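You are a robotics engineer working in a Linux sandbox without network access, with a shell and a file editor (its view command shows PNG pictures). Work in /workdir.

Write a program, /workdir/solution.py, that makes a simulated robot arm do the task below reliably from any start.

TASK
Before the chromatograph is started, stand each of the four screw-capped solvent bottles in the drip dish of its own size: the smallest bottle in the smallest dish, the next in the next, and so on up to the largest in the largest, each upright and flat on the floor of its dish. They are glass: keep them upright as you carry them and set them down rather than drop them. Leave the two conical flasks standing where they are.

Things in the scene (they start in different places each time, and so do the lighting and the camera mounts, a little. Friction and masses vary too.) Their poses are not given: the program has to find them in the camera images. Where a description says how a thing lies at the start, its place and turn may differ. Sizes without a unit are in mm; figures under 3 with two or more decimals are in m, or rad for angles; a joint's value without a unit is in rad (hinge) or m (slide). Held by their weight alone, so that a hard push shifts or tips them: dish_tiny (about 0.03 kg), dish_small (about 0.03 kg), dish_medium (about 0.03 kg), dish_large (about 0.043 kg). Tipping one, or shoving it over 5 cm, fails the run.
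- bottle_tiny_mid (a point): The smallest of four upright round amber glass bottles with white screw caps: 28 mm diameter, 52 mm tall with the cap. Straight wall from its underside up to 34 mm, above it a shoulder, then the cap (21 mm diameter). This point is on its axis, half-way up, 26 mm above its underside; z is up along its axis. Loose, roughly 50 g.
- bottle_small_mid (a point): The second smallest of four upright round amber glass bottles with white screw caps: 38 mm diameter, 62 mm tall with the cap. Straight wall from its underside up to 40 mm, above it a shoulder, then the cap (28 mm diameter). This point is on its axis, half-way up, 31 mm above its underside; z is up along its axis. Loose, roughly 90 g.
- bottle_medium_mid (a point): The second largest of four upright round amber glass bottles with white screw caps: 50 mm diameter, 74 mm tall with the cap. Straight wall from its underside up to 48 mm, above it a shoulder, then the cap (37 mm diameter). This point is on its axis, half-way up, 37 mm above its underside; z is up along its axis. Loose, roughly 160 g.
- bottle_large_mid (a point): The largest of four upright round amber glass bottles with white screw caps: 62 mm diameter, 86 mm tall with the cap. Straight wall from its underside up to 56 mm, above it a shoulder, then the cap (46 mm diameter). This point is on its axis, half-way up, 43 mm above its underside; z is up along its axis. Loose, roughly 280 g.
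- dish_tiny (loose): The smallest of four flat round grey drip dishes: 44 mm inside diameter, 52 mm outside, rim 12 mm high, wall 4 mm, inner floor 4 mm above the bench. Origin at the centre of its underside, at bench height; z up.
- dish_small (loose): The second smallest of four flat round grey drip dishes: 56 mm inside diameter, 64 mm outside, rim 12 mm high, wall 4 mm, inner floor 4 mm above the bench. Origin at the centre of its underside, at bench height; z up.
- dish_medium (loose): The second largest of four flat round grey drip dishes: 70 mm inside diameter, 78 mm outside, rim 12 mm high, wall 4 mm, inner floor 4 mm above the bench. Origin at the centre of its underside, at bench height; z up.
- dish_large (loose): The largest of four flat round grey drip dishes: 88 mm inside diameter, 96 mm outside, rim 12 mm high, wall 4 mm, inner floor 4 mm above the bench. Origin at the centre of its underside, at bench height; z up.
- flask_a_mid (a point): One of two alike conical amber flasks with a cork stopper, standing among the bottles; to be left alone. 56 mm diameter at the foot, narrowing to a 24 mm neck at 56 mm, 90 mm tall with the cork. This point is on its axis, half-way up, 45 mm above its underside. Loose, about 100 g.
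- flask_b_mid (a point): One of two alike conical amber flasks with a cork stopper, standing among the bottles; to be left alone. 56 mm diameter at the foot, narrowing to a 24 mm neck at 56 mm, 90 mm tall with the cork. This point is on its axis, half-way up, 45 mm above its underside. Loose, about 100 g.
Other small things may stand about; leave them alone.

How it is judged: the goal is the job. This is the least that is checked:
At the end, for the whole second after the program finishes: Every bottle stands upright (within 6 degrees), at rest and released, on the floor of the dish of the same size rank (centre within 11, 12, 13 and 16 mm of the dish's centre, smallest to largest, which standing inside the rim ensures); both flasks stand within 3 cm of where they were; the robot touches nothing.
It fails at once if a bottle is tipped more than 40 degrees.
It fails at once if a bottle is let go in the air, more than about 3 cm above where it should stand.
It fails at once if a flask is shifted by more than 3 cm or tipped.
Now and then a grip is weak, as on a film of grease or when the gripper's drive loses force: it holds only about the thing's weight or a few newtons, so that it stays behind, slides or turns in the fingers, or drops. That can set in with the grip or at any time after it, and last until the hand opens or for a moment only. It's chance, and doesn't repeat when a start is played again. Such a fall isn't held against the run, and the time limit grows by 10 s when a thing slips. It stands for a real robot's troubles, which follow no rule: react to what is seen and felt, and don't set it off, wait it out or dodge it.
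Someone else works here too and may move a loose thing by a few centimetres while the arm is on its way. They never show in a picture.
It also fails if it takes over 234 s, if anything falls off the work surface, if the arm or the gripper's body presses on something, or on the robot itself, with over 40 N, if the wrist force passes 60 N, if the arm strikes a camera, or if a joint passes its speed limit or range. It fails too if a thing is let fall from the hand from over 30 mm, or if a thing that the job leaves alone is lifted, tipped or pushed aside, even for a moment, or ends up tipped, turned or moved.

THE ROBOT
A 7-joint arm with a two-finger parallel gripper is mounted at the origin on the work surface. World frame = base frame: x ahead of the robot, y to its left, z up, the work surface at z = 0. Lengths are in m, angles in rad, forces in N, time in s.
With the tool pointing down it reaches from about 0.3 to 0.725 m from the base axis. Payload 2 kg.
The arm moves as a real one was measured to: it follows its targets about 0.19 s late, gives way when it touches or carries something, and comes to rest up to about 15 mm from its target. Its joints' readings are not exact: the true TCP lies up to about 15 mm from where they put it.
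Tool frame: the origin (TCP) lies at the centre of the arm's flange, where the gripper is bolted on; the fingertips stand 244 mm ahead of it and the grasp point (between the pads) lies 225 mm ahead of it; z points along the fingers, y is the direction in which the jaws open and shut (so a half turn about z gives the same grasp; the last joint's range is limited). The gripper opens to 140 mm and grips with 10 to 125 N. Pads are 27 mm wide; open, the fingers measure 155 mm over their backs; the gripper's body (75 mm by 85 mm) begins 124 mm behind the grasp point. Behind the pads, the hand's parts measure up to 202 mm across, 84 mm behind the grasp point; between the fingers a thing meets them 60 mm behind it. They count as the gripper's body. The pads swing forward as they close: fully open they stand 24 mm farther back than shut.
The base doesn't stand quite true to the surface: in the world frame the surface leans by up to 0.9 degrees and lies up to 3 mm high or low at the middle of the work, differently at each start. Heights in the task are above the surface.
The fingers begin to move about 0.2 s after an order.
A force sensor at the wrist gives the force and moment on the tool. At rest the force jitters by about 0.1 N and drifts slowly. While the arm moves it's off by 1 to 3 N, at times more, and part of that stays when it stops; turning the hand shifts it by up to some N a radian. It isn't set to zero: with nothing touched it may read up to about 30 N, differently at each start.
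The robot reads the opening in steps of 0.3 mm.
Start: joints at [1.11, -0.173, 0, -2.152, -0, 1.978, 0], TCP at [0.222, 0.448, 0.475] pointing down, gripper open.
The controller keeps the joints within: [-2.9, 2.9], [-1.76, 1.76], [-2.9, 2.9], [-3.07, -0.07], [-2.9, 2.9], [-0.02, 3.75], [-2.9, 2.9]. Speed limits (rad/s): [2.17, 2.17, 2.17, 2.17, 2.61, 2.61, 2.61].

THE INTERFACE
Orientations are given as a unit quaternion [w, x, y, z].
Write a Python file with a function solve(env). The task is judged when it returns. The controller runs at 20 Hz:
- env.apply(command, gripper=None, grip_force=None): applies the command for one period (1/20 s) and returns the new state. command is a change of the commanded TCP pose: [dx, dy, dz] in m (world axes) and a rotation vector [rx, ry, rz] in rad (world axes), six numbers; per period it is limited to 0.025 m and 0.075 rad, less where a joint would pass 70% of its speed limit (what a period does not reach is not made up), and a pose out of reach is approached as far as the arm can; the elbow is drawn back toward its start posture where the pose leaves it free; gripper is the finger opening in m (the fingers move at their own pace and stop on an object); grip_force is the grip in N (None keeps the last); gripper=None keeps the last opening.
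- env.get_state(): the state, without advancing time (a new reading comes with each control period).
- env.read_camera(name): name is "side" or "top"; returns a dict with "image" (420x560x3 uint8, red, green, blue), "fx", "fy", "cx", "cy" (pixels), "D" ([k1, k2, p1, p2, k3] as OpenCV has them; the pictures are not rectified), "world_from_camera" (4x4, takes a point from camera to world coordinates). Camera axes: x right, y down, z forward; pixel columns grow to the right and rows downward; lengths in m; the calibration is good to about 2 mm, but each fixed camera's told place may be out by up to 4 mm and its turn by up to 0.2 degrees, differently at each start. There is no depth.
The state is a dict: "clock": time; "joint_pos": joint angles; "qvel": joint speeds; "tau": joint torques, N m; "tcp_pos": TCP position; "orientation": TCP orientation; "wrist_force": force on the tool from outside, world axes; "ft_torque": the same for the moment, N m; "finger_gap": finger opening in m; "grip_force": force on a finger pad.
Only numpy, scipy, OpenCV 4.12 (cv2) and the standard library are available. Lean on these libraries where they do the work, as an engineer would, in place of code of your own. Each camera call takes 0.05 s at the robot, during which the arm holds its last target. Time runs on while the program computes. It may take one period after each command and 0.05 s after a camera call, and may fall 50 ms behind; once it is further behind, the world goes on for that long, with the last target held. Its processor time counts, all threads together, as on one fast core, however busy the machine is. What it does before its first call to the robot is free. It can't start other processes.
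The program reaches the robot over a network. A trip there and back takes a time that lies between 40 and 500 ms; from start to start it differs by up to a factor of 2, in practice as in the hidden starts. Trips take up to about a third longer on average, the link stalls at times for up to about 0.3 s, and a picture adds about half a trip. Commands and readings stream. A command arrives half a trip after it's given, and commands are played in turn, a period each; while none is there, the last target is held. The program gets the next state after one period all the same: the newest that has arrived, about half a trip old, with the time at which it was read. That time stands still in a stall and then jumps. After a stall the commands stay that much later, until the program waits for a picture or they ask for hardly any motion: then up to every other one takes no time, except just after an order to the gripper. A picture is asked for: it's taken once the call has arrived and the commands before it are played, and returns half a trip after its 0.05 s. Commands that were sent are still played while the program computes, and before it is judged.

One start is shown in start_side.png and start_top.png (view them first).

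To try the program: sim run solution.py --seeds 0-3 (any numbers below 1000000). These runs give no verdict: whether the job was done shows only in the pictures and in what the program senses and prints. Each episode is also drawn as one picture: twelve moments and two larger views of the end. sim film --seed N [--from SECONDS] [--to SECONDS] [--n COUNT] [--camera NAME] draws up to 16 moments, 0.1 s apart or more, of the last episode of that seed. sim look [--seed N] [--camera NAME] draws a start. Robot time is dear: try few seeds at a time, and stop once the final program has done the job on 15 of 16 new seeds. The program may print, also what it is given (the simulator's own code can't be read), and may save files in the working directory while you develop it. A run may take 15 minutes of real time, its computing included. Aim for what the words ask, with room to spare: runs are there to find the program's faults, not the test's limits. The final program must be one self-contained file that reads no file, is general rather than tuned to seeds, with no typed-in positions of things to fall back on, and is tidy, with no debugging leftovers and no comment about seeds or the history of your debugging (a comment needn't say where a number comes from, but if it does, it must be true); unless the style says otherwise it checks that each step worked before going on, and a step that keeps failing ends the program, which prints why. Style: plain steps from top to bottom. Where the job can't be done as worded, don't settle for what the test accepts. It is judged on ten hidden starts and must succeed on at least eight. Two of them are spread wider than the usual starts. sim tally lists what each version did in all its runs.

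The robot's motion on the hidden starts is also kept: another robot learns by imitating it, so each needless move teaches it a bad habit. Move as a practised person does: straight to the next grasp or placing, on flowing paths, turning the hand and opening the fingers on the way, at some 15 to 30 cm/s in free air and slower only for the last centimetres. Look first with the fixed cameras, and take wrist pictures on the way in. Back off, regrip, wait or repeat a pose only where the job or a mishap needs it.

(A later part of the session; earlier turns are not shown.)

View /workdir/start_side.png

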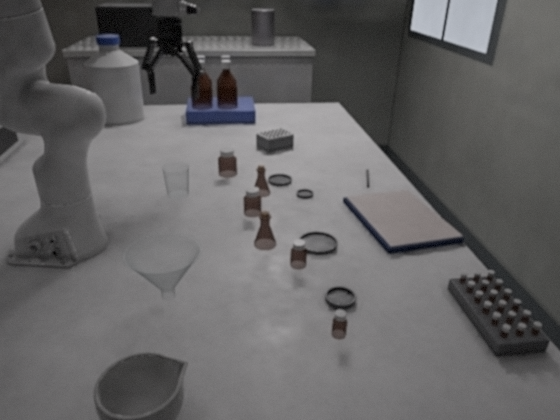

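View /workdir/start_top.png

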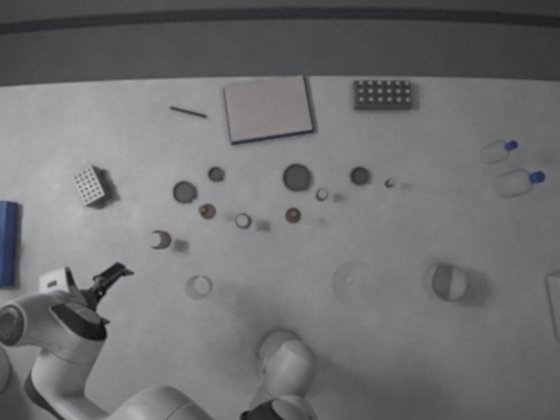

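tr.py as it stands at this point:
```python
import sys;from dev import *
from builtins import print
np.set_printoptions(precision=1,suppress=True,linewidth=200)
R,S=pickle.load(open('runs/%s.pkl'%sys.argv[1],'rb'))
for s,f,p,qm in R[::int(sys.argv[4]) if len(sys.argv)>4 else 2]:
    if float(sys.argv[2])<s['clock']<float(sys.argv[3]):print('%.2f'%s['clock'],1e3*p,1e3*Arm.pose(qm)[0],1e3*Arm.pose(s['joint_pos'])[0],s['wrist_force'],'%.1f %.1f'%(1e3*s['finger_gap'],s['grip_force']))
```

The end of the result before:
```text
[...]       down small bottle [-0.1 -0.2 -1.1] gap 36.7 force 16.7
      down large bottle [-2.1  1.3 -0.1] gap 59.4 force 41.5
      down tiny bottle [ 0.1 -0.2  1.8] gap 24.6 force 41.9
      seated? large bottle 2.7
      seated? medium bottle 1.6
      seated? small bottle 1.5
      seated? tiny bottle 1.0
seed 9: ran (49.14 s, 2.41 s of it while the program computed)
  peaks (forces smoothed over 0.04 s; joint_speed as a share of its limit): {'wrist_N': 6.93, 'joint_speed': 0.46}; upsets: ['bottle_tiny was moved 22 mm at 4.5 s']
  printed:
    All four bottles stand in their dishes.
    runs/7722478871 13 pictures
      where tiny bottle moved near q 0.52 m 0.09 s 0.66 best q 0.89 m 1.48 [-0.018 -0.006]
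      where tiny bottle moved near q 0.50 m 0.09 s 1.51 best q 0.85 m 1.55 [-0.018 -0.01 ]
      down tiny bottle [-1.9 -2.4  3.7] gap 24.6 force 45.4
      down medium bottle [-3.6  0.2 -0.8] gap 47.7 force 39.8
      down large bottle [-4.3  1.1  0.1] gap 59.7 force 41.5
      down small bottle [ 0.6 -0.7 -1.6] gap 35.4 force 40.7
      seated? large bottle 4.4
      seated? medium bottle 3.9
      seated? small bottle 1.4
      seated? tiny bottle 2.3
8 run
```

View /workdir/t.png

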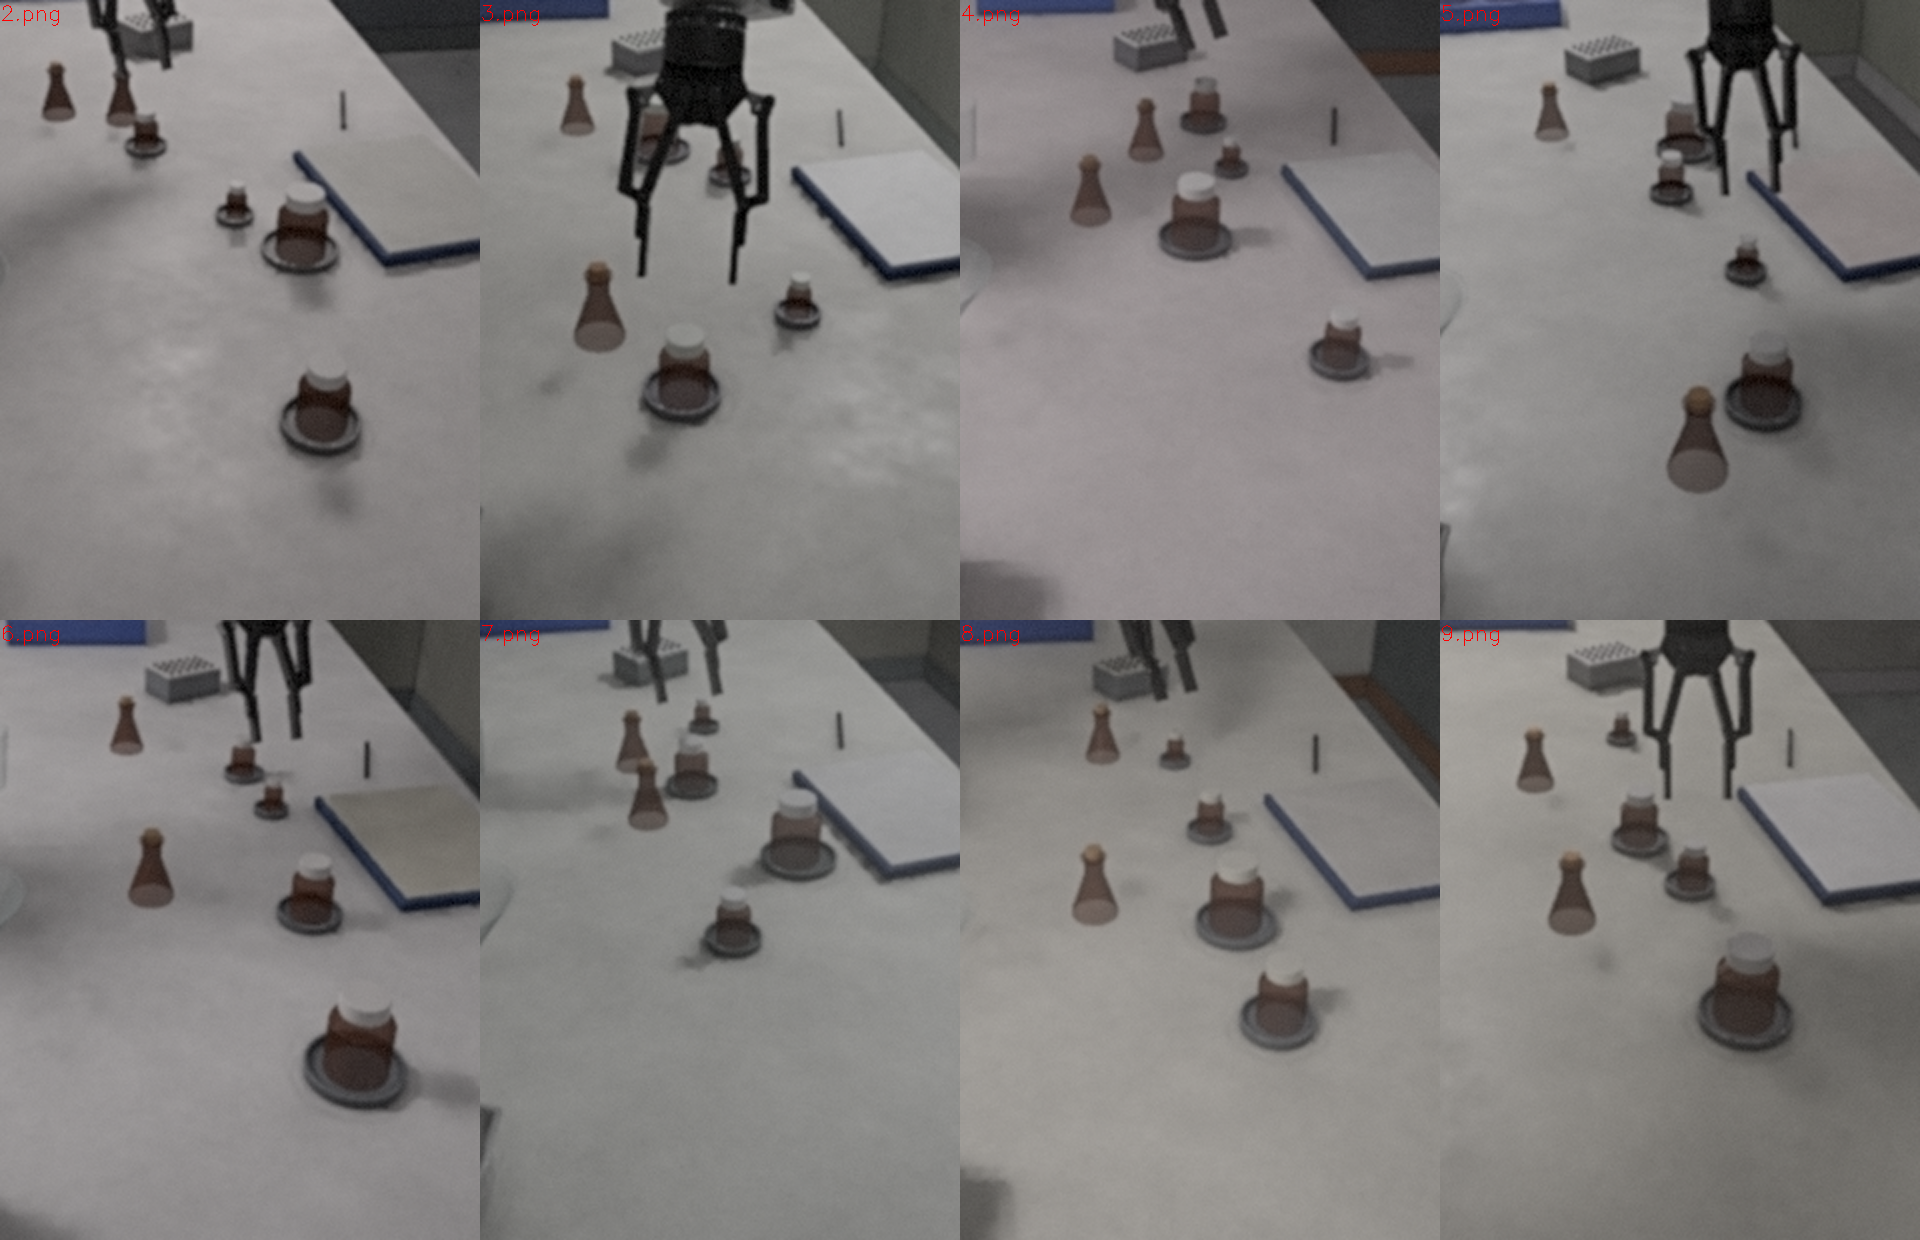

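```bash
cd /workdir; grep -A32 "PICK tiny" runs/7722478871.txt; grep -A26 "PICK tiny" runs/7597911046.txt; grep -A20 "PICK small" runs/7718687274.txt | grep -E "touch|gripped|travel"; for a in "7617853791 5.3" "7622515172 25.1" "7718687274 10.5" "7722478871 4.5"; do set -- $a; grep -m1 -A2 "PICK tiny" runs/$1.txt | tail -2; python3 tr.py $1 $2 99 | head -1; done 2>/dev/null; cat runs/*.txt | grep -E "where|hidden side"; cat runs/*.txt | grep travel | awk '{print $NF,$0}' | sort -n | head -5;  cat runs/*.txt | grep -E "lack 0"; cat runs/7[67]*.txt | grep touch | cut -c16- | tr '\n' ';'; cat runs/*.txt | grep -o "extra.*\]" | sort | uniq -c; cat runs/7[67]*.txt | grep chi2 | awk '{print $NF,$0}' | sort -rn | head
```

```bash
cd /workdir; python3 tr.py 7718687274 16.5 24.5 3; sim tally
```

```text
PICK tiny bottle lean 28
  travel t=1.4 [0.407 0.329 0.089] yaw 31 extra [0. 0.] lack -0.005 room 0.023
 look side tiny bottle t=5.78
    fit side hand rms 0.061 vis 0.61    upd [-0.9855 -0.4181] [0.2572 0.2795] chi2 1.6
  where tiny bottle moved near q 0.52 m 0.09 s 0.66 best q 0.89 m 1.48 [-0.018 -0.006]
 look top tiny bottle t=6.68
    fit top hand rms 0.096 vis 0.48    upd [ 0.8658 -0.5153] [0.3381 0.2683] chi2 2.2
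  where tiny bottle moved near q 0.50 m 0.09 s 1.51 best q 0.85 m 1.55 [-0.018 -0.01 ]
    fit side tiny bottle rms 0.024 vis 0.68    upd [0.2238 0.2168] [0.2587 0.2931] chi2 0.1
    fit top tiny bottle rms 0.050 vis 0.70    upd [0.1544 0.3148] [0.3165 0.2937] chi2 0.6
  doubt 1.7
  rest: off [ 0.8 -0.6 -0.3] sag [ 2.4 -1.6 -0.8  0.8 -2.1 -6.5]
  travel t=6.7 [0.39  0.318 0.03 ] yaw 31 extra [0.04 0.  ] lack -0.001 room 0.017
  gripped t=9.29 gap 25.0 force 40.6
  rest: off [-1.9  0.2  1.1] sag [ 0.7 -1.5  0.4  1.4  0.7 -0.1]
  pinch-foot [-1.9  0.2 31.4]
    upd [0. 0. 0.] [0.001 0.001 0.001] chi2 0.0
  travel t=9.3 [0.554 0.381 0.058] yaw 38 extra [0. 0.] lack -0.005 room 0.047
 look side tiny dish t=11.76
    fit side hand rms 0.044 vis 0.38    upd [-0.9331 -1.5835] [0.2747 0.3899] chi2 5.3
  held near q 0.84 m 0.75 [0.9, 0.82, 0.79] [0.009 0.    0.009]
    fit side tiny dish rms 0.136 vis 0.95    upd [0.6835 0.4195] [0.4376 0.4452] chi2 2.6
    fit side tiny bottle rms 0.057 vis 0.31    upd [-0.8323  2.6599] [0.3124 0.6852] chi2 11.1
  doubt 2.6
 look top tiny dish t=12.64
    fit top hand rms 0.075 vis 0.37    upd [ 0.3471 -0.3414] [0.3298 0.2655] chi2 0.9
  held near q 0.84 m 0.80 [0.8, 0.71, 0.8, 0.56, 0.74, 0.34, 0.68] [0.002 0.    0.004]
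    fit top tiny dish rms 0.184 vis 0.48    upd [ 3.6116 -2.7201] [0.8011 0.687 ] chi2 29.3
    hidden top tiny bottle
  doubt 2.1
  rest: off [ 1.7  2.6 -4. ] sag [ 2.2 -0.1 -2.4  3.3 -1.2 -3.6]
  travel t=12.6 [0.556 0.381 0.029] yaw 38 extra [0. 0.] lack -0.005 room 0.137
  touch t=14.12 push 2.5 held_up 8.7
PICK tiny bottle lean 28
  travel t=27.9 [ 0.448 -0.292  0.084] yaw -13 extra [0. 0.] lack -0.003 room 0.011
 look side tiny bottle t=30.08
    fit side hand rms 0.077 vis 0.75    upd [0.2425 0.26  ] [0.2515 0.2671] chi2 0.1
  where small bottle hidden near q 0.01 m 0.00 s 0.00 best q 0.22 m 0.00 [ 0.008 -0.046]
    fit side tiny bottle rms 0.044 vis 1.00    upd [ 0.008 -0.229] [0.2698 0.2913] chi2 0.4
  doubt 2.8
  rest: off [-1.7  4.   5.8] sag [-1.6  0.9  2.5 -0.  -0.8  2. ]
  travel t=30.1 [ 0.448 -0.292  0.026] yaw -13 extra [0. 0.] lack -0.005 room 0.021
  gripped t=32.02 gap 25.0 force 41.0
  rest: off [ 2.8 -1.6 -2.9] sag [ 1.3 -0.1 -0.9 -1.9  2.2  1.7]
  pinch-foot [ 2.9 -1.5 27.4]
    upd [0. 0. 0.] [0.001 0.001 0.001] chi2 0.0
  travel t=32.0 [ 0.633 -0.07   0.055] yaw -2 extra [0. 0.] lack -0.005 room 0.053
 look side tiny dish t=34.60
    fit side hand rms 0.083 vis 0.60    upd [ 0.265  -0.4889] [0.2539 0.3089] chi2 0.5
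  held near q 0.89 m 1.35 [1.35, 0.88, 1.37] [ 0.001 -0.    -0.003]
    fit side tiny dish rms 0.084 vis 0.86    upd [0.1464 0.1414] [0.3209 0.3313] chi2 0.3
    fit side tiny bottle rms 0.053 vis 0.64    upd [-0.2696 -0.9039] [0.3783 0.4759] chi2 1.7
  doubt 2.6
 look top tiny dish t=35.26
    fit top hand rms 0.080 vis 0.14    upd [-1.0916 -0.301 ] [0.4497 0.4506] chi2 1.8
  held near q 0.90 m 1.50 [1.5, 1.39, 1.42, 1.18, 1.3, 0.86, 1.24] [-0. -0. -0.]
    fit top tiny dish rms 0.065 vis 0.25    upd [ 0.4475 -0.0275] [0.3479 0.3774] chi2 1.3
    hidden top tiny bottle
  doubt 2.4
  rest: off [ 0.3 -0.5 -2.2] sag [ 0.3  0.3 -1.4 -0.5  1.2 -1.7]
  travel t=13.6 [ 0.474 -0.232  0.099] yaw -10 extra [0. 0.] lack -0.005 room 0.013
  travel t=15.8 [ 0.474 -0.232  0.034] yaw -10 extra [0. 0.] lack -0.004 room 0.020
  gripped t=18.08 gap 36.7 force 16.5
  travel t=18.1 [0.605 0.094 0.058] yaw 7 extra [0.   0.02] lack -0.005 room 0.035
  travel t=1.4 [ 0.562 -0.047  0.088] yaw -2 extra [0. 0.] lack -0.005 room 0.023
 look side tiny bottle t=6.41
5.38 [565.  -48.6  89.9] [563.  -44.3  90.6] [493.2  54.7 122.2] [ -1.2  -3.2 -21.3] 66.0 0.0
  travel t=22.4 [ 0.495 -0.371  0.087] yaw -15 extra [0.   0.02] lack -0.004 room 0.008
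 look side tiny bottle t=26.82
25.20 [ 501.9 -332.9  111.9] [ 502.7 -311.4  115.1] [ 509.4 -123.5  123.2] [5.9 0.9 1.1] 66.0 0.0
  travel t=31.5 [ 0.457 -0.344  0.089] yaw -15 extra [0. 0.] lack -0.005 room 0.010
 look side tiny bottle t=34.17
12.07 [ 609.7 -298.7   67.4] [ 607.7 -298.2   71.8] [ 608.1 -298.8   69.1] [ 0.5  1.4 10.9] 47.1 46.6
  travel t=1.4 [0.407 0.329 0.089] yaw 31 extra [0. 0.] lack -0.005 room 0.023
 look side tiny bottle t=5.78
4.58 [408.7 330.7  92.9] [401.7 335.2  98.1] [327.2 382.2 158. ] [ -7.3  -2.  -10.4] 113.4 0.0
  where small bottle hidden near q 0.01 m 0.00 s 0.00 best q 0.22 m 0.00 [ 0.008 -0.046]
  where tiny bottle hidden near q 0.28 m 0.00 s 0.15 best q 0.29 m 0.00 [0.002 0.012]
  where tiny bottle moved near q 0.39 m 0.03 s 3.58 best q 0.92 m 2.58 [ 0.016 -0.008]
  where tiny bottle moved near q 0.32 m 0.01 s 4.06 best q 0.90 m 2.69 [ 0.016 -0.008]
  where tiny bottle moved near q 0.21 m 0.00 s 3.06 best q 0.86 m 1.09 [-0.014  0.022]
  where small bottle hidden near q 0.00 m 0.00 s -0.00 best q 0.00 m 0.00 [-0.066 -0.052]
  where tiny bottle moved near q 0.21 m 0.00 s 3.06 best q 0.86 m 1.09 [-0.014  0.022]
  where small bottle hidden near q 0.00 m 0.00 s 0.00 best q 0.00 m 0.00 [-0.03  -0.068]
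  where second flask hidden near q 0.32 m 0.00 s 0.12 best q 0.32 m 0.00 [0. 0.]
  where first flask hidden near q 0.18 m 0.00 s 0.08 best q 0.18 m 0.00 [0. 0.]
  where second flask hidden near q 0.00 m 0.00 s -0.00 best q 0.00 m 0.00 [-0.07  0.04]
  where large bottle hidden near q 0.38 m 0.00 s 0.18 best q 0.36 m 0.00 [-0.044 -0.018]
  where tiny bottle hidden near q -0.00 m -0.00 s 0.00 best q 0.00 m 0.00 [-0.034 -0.046]
  where tiny bottle hidden near q -0.06 m -0.00 s 0.07 best q 0.01 m 0.00 [-0.006 -0.034]
  where tiny bottle moved near q 0.55 m 0.12 s 2.05 best q 0.86 m 1.11 [0.01  0.014]
  where tiny bottle moved near q 0.50 m 0.10 s 2.96 best q 0.88 m 1.60 [0.01  0.014]
  where second flask hidden near q 0.18 m 0.00 s 0.06 best q 0.18 m 0.00 [-0.004 -0.01 ]
  where small bottle hidden near q 0.00 m 0.00 s 0.00 best q 0.01 m 0.00 [-0.058 -0.026]
    hidden side tiny bottle
  where tiny bottle moved near q 0.52 m 0.09 s 0.66 best q 0.89 m 1.48 [-0.018 -0.006]
  where tiny bottle moved near q 0.50 m 0.09 s 1.51 best q 0.85 m 1.55 [-0.018 -0.01 ]
  where tiny bottle there near q 0.49 m 0.01 s 0.42 best q 0.49 m 0.01 [0.    0.008]
  where tiny bottle hidden near q -0.03 m -0.00 s 0.00 best q 0.00 m 0.00 [0.048 0.014]
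  where tiny bottle hidden near q 0.00 m 0.00 s 0.00 best q 0.00 m 0.00 [-0.02 -0.07]
  where medium bottle hidden near q -0.00 m -0.00 s 0.00 best q 0.00 m 0.00 [-0.07  -0.068]
0.005   travel t=22.7 [ 0.516 -0.426  0.095] yaw -16 extra [0. 0.] lack -0.005 room 0.005
0.008   travel t=11.1 [0.551 0.176 0.11 ] yaw 14 extra [0. 0.] lack -0.002 room 0.008
0.008   travel t=13.7 [ 0.563 -0.253  0.099] yaw -10 extra [0. 0.] lack -0.005 room 0.008
0.008   travel t=22.4 [ 0.495 -0.371  0.087] yaw -15 extra [0.   0.02] lack -0.004 room 0.008
0.008   travel t=23.9 [ 0.455 -0.2    0.122] yaw -10 extra [0.   0.02] lack -0.005 room 0.008
 push 1.4 held_up 5.3; push 1.7 held_up 4.2; push 1.4 held_up 5.1; push 1.0 held_up 5.8; push 2.2 held_up 5.9; push 1.2 held_up 5.3; push 1.1 held_up 5.5; push 1.5 held_up 5.5; push 1.7 held_up 4.9; push 1.6 held_up 5.4; push 2.0 held_up 5.6; push 3.2 held_up 4.2; push 2.1 held_up 3.9; push 4.3 held_up 4.9; push 1.5 held_up 6.2; push 0.8 held_up 4.7; push 3.0 held_up 6.2; push 0.2 held_up 3.4; push 2.6 held_up 8.0; push 2.6 held_up 5.6; push 0.8 held_up 5.9; push 2.2 held_up 7.2; push 0.7 held_up 4.1; push 0.6 held_up 5.0; push 1.1 held_up 6.9; push 2.5 held_up 8.7; push 0.9 held_up 4.2; push 2.2 held_up 5.1; push -0.4 held_up 3.6; push 1.9 held_up 8.5;     11 extra [0.   0.02]
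      2 extra [0.   0.06]
      1 extra [0.  0.1]
    146 extra [0. 0.]
      1 extra [0.02 0.12]
      3 extra [0.04 0.  ]
      1 extra [0.04 0.06]
      2 extra [0.04 0.12]
      1 extra [0.08 0.  ]
      1 extra [0.1  0.04]
      1 extra [0.1  0.06]
40.0     fit top small dish rms 0.111 vis 0.32    upd [3.8589 2.5543] [0.6455 0.5548] chi2 40.0
29.3     fit top tiny dish rms 0.184 vis 0.48    upd [ 3.6116 -2.7201] [0.8011 0.687 ] chi2 29.3
11.1     fit side tiny bottle rms 0.057 vis 0.31    upd [-0.8323  2.6599] [0.3124 0.6852] chi2 11.1
8.5     fit top tiny dish rms 0.085 vis 0.23    upd [1.438  0.4781] [0.4458 0.4616] chi2 8.5
8.3     fit side medium dish rms 0.085 vis 1.00    upd [1.056  1.3305] [0.2856 0.2703] chi2 8.3
8.0     fit side large bottle rms 0.042 vis 0.62    upd [-0.5682  1.5447] [0.2863 0.2923] chi2 8.0
6.3     fit top hand rms 0.056 vis 0.25    upd [1.0621 4.2534] [0.2914 0.2637] chi2 6.3
5.3     fit side large bottle rms 0.055 vis 0.59    upd [-0.5397  1.3763] [0.3141 0.2944] chi2 5.3
5.3     fit side hand rms 0.044 vis 0.38    upd [-0.9331 -1.5835] [0.2747 0.3899] chi2 5.3
5.0     fit side small bottle rms 0.067 vis 0.72    upd [-0.9128  1.1971] [0.3225 0.3571] chi2 5.0
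```

```text
16.58 [ 480.1 -235.8   45. ] [ 480.3 -236.2   49. ] [ 476.7 -234.6  110.4] [ 0.1  0.7 13.6] 75.8 0.0
16.73 [ 480.1 -235.8   40. ] [ 481.2 -236.7   41. ] [ 478.4 -235.    99. ] [ 0.7  1.9 14.1] 75.8 0.0
16.88 [ 480.1 -235.8   39.8] [ 481.4 -237.    38.7] [ 479.5 -235.4   77.3] [ 1.6  2.6 12.3] 75.8 0.0
17.02 [ 480.1 -235.8   39.8] [ 481.3 -237.1   38.2] [ 478.8 -235.2   56. ] [ 0.3  1.2 13.3] 75.8 0.0
17.18 [ 480.1 -235.8   39.8] [ 481.3 -237.2   38.1] [ 479.1 -235.8   41.3] [ 0.3  2.  12.7] 75.8 0.0
17.33 [ 480.1 -235.8   39.8] [ 481.3 -237.2   38. ] [ 480.6 -236.6   36.8] [ 0.6  1.4 12.6] 75.8 0.0
17.48 [ 480.1 -235.8   39.8] [ 481.4 -237.2   37.9] [ 481.8 -237.1   37.1] [ 0.4  1.1 12.5] 75.2 0.0
17.60 [ 480.1 -235.8   39.8] [ 481.4 -237.2   37.9] [ 482.1 -237.2   37.2] [ 0.3  1.3 12.5] 47.4 0.0
17.77 [ 480.1 -235.8   39.8] [ 481.4 -237.1   37.8] [ 483.3 -237.5   37.6] [ 0.2  1.6 11.6] 35.1 40.5
17.93 [ 480.1 -235.8   39.8] [ 481.4 -237.1   37.7] [ 483.3 -237.4   37.5] [ 0.   1.1 12.5] 36.3 20.3
18.08 [ 480.1 -235.8   39.8] [ 481.4 -237.1   37.7] [ 483.3 -237.4   37.4] [ 0.4  1.4 13.3] 36.7 16.5
18.23 [ 483.7 -237.1   41.3] [ 482.4 -236.7   38.8] [ 483.3 -237.4   37.4] [-0.   1.4 13.9] 36.7 16.5
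18.38 [ 483.7 -237.1   58.6] [ 484.1 -236.2   50.4] [ 483.3 -237.5   37.4] [ 0.2  1.7 14.3] 36.7 16.5
18.53 [ 486.1 -230.9   75.7] [ 484.2 -232.6   68.5] [ 483.4 -237.5   37.3] [-0.   1.6 14. ] 36.7 16.5
18.68 [ 496.  -205.5   81.1] [ 490.8 -213.    77.1] [ 483.4 -237.5   37.2] [ 0.3  1.4 14.1] 36.7 16.5
18.82 [ 510.6 -168.1   82.4] [ 502.4 -181.3   81.4] [ 483.8 -237.2   37.7] [ 0.6  1.5 11.1] 36.7 16.3
18.97 [ 525.8 -129.    82.8] [ 516.5 -145.3   83.1] [ 485.2 -236.1   42.6] [ 0.9  1.5 10.7] 36.7 16.3
19.12 [541.1 -89.9  83.1] [ 531.5 -108.    83.8] [ 484.3 -235.2   59.9] [-0.1  0.1 12.5] 36.7 16.3
19.27 [556.4 -50.8  83.4] [546.7 -69.7  84.1] [ 488.8 -223.2   76.5] [ 0.4  0.2 12.3] 36.7 16.3
19.43 [571.6 -11.6  83.7] [561.8 -31.   84.6] [ 500.3 -193.3   82.7] [-0.1  0.9 13.6] 36.7 16.3
19.57 [586.9  27.5  84. ] [576.7   7.8  85.1] [ 513.3 -156.7   83.9] [ 1.3  2.1 10.8] 36.7 16.3
19.73 [601.   63.7  83.7] [591.3  44.9  85.1] [ 529.  -114.7   84.1] [-0.3  2.6 13.2] 36.7 16.3
19.88 [610.1  86.9  81.6] [603.3  72.6  83.1] [543.9 -76.4  84.1] [ 0.9  1.5 12.8] 36.7 16.3
20.02 [612.3  92.7  71. ] [609.1  86.4  74.3] [558.1 -40.4  84.4] [ 2.   1.7 12.9] 36.7 16.3
20.18 [612.3  92.7  64.8] [609.9  90.2  65.6] [572.9  -1.9  85.1] [ 0.6  1.6 11.7] 36.7 16.3
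20.32 [612.3  92.7  64.5] [609.5  91.7  64.8] [587.4  36.3  85.8] [ 1.4 -0.7 13.6] 36.7 16.3
21.32 [611.2  92.5  62.3] [609.8  92.5  64.9] [610.3  92.4  63.1] [ 0.8  1.  11.6] 36.7 16.3
21.48 [613.3  93.5  55.2] [613.5  93.7  61. ] [610.3  92.2  63.1] [ 1.1  0.9 11.5] 36.7 16.3
21.62 [613.4  93.6  44.4] [615.   94.1  51. ] [610.3  92.   63.1] [ 1.2  1.  11.4] 36.7 16.3
21.76 [613.4  93.6  38.3] [613.6  95.   43.4] [610.3  92.   63.1] [ 0.9  1.  11.2] 36.7 16.3
21.91 [613.4  93.6  35.9] [613.   94.5  39.6] [611.1  92.1  63.3] [ 0.2  0.9 12. ] 36.7 16.3
22.06 [613.4  93.6  35.9] [612.8  94.3  38.7] [614.   92.8  59. ] [ 1.7  0.8 11.7] 36.7 16.3
22.21 [613.4  93.6  35.9] [612.8  94.2  38.3] [614.1  93.6  49.1] [ 0.8  0.1 11.4] 36.7 16.3
22.38 [613.4  93.6  35.9] [612.8  94.2  38.1] [613.1  93.8  40.4] [ 1.   1.2 12.6] 36.7 16.7
22.52 [613.4  93.6  35.9] [612.8  94.2  38. ] [613.7  93.4  40. ] [ 1.1  1.7 12.1] 36.7 16.7
22.68 [613.4  93.6  37.1] [612.7  94.   38.2] [613.9  93.3  39.9] [ 1.2  1.3 12.5] 36.7 16.7
22.82 [613.4  93.6  39. ] [613.2  94.2  40.4] [614.1  93.3  39.9] [ 0.8  1.1 12.6] 36.7 16.8
22.98 [613.4  93.6  43.1] [612.8  94.   43.7] [614.1  93.3  39.9] [ 0.9  1.3 12.8] 36.7 16.8
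23.12 [613.4  93.6  61.4] [612.3  93.6  56.8] [613.9  93.3  39.9] [ 1.1  1.4 13. ] 36.7 16.7
23.27 [612.7  93.5  89.9] [613.   93.9  81.5] [613.5  93.3  40.2] [ 0.9  1.3 12.9] 60.4 0.0
23.42 [595.7  90.2 109.3] [605.7  92.8 102.1] [613.7  93.5  41.7] [ 0.8  1.2 12.6] 61.9 0.0
23.57 [559.8  83.4 121. ] [578.9  88.5 115.4] [613.5  93.4  47.2] [ 1.   1.1 12.7] 61.9 0.0
23.73 [519.6  75.8 130.3] [540.3  81.3 126.9] [613.3  92.7  64.3] [ 0.8  1.4 11.6] 61.9 0.0
23.87 [481.8  68.7 138.8] [499.4  73.7 137. ] [613.4  92.7  89.6] [ 1.9 -0.5 12. ] 61.9 0.0
24.02 [456.4  63.9 142.9] [467.5  67.2 143.2] [600.5  91.6 111.2] [ 1.3 -0.2 13.5] 61.9 0.0
24.16 [447.2  62.2 137. ] [450.9  62.4 141.2] [570.6  87.1 121.4] [ 1.3 -0.  13.2] 61.9 0.0
24.32 [447.2  62.2 127.9] [448.   63.2 132.3] [526.6  79.3 131.9] [ 1.4  0.9 13.9] 97.0 0.0
24.48 [447.2  62.2 127. ] [446.3  62.8 130.9] [484.4  70.9 142.4] [ 0.8  0.7 13.7] 99.9 0.0
version 1, grab.py: 4 runs, on seeds 0-3; peak wrist force 0 N, highest fall 0 mm, largest shift of a thing to be left alone 0 mm
version 2, exp1.py: 1 runs, on seeds 0; peak wrist force 2 N, highest fall 0 mm, largest shift of a thing to be left alone 0 mm
version 3, grab.py: 20 runs, on seeds 4-23; peak wrist force 0 N, highest fall 0 mm, largest shift of a thing to be left alone 0 mm
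version 4, dev.py: 2 runs, on seeds 0-1; peak wrist force 7 N, highest fall 0 mm, largest shift of a thing to be left alone 0 mm
version 5, dev.py: 8 runs, on seeds 2-9; peak wrist force 8 N, highest fall 0 mm, largest shift of a thing to be left alone 0 mm
The program as it stands hasn't run.
```

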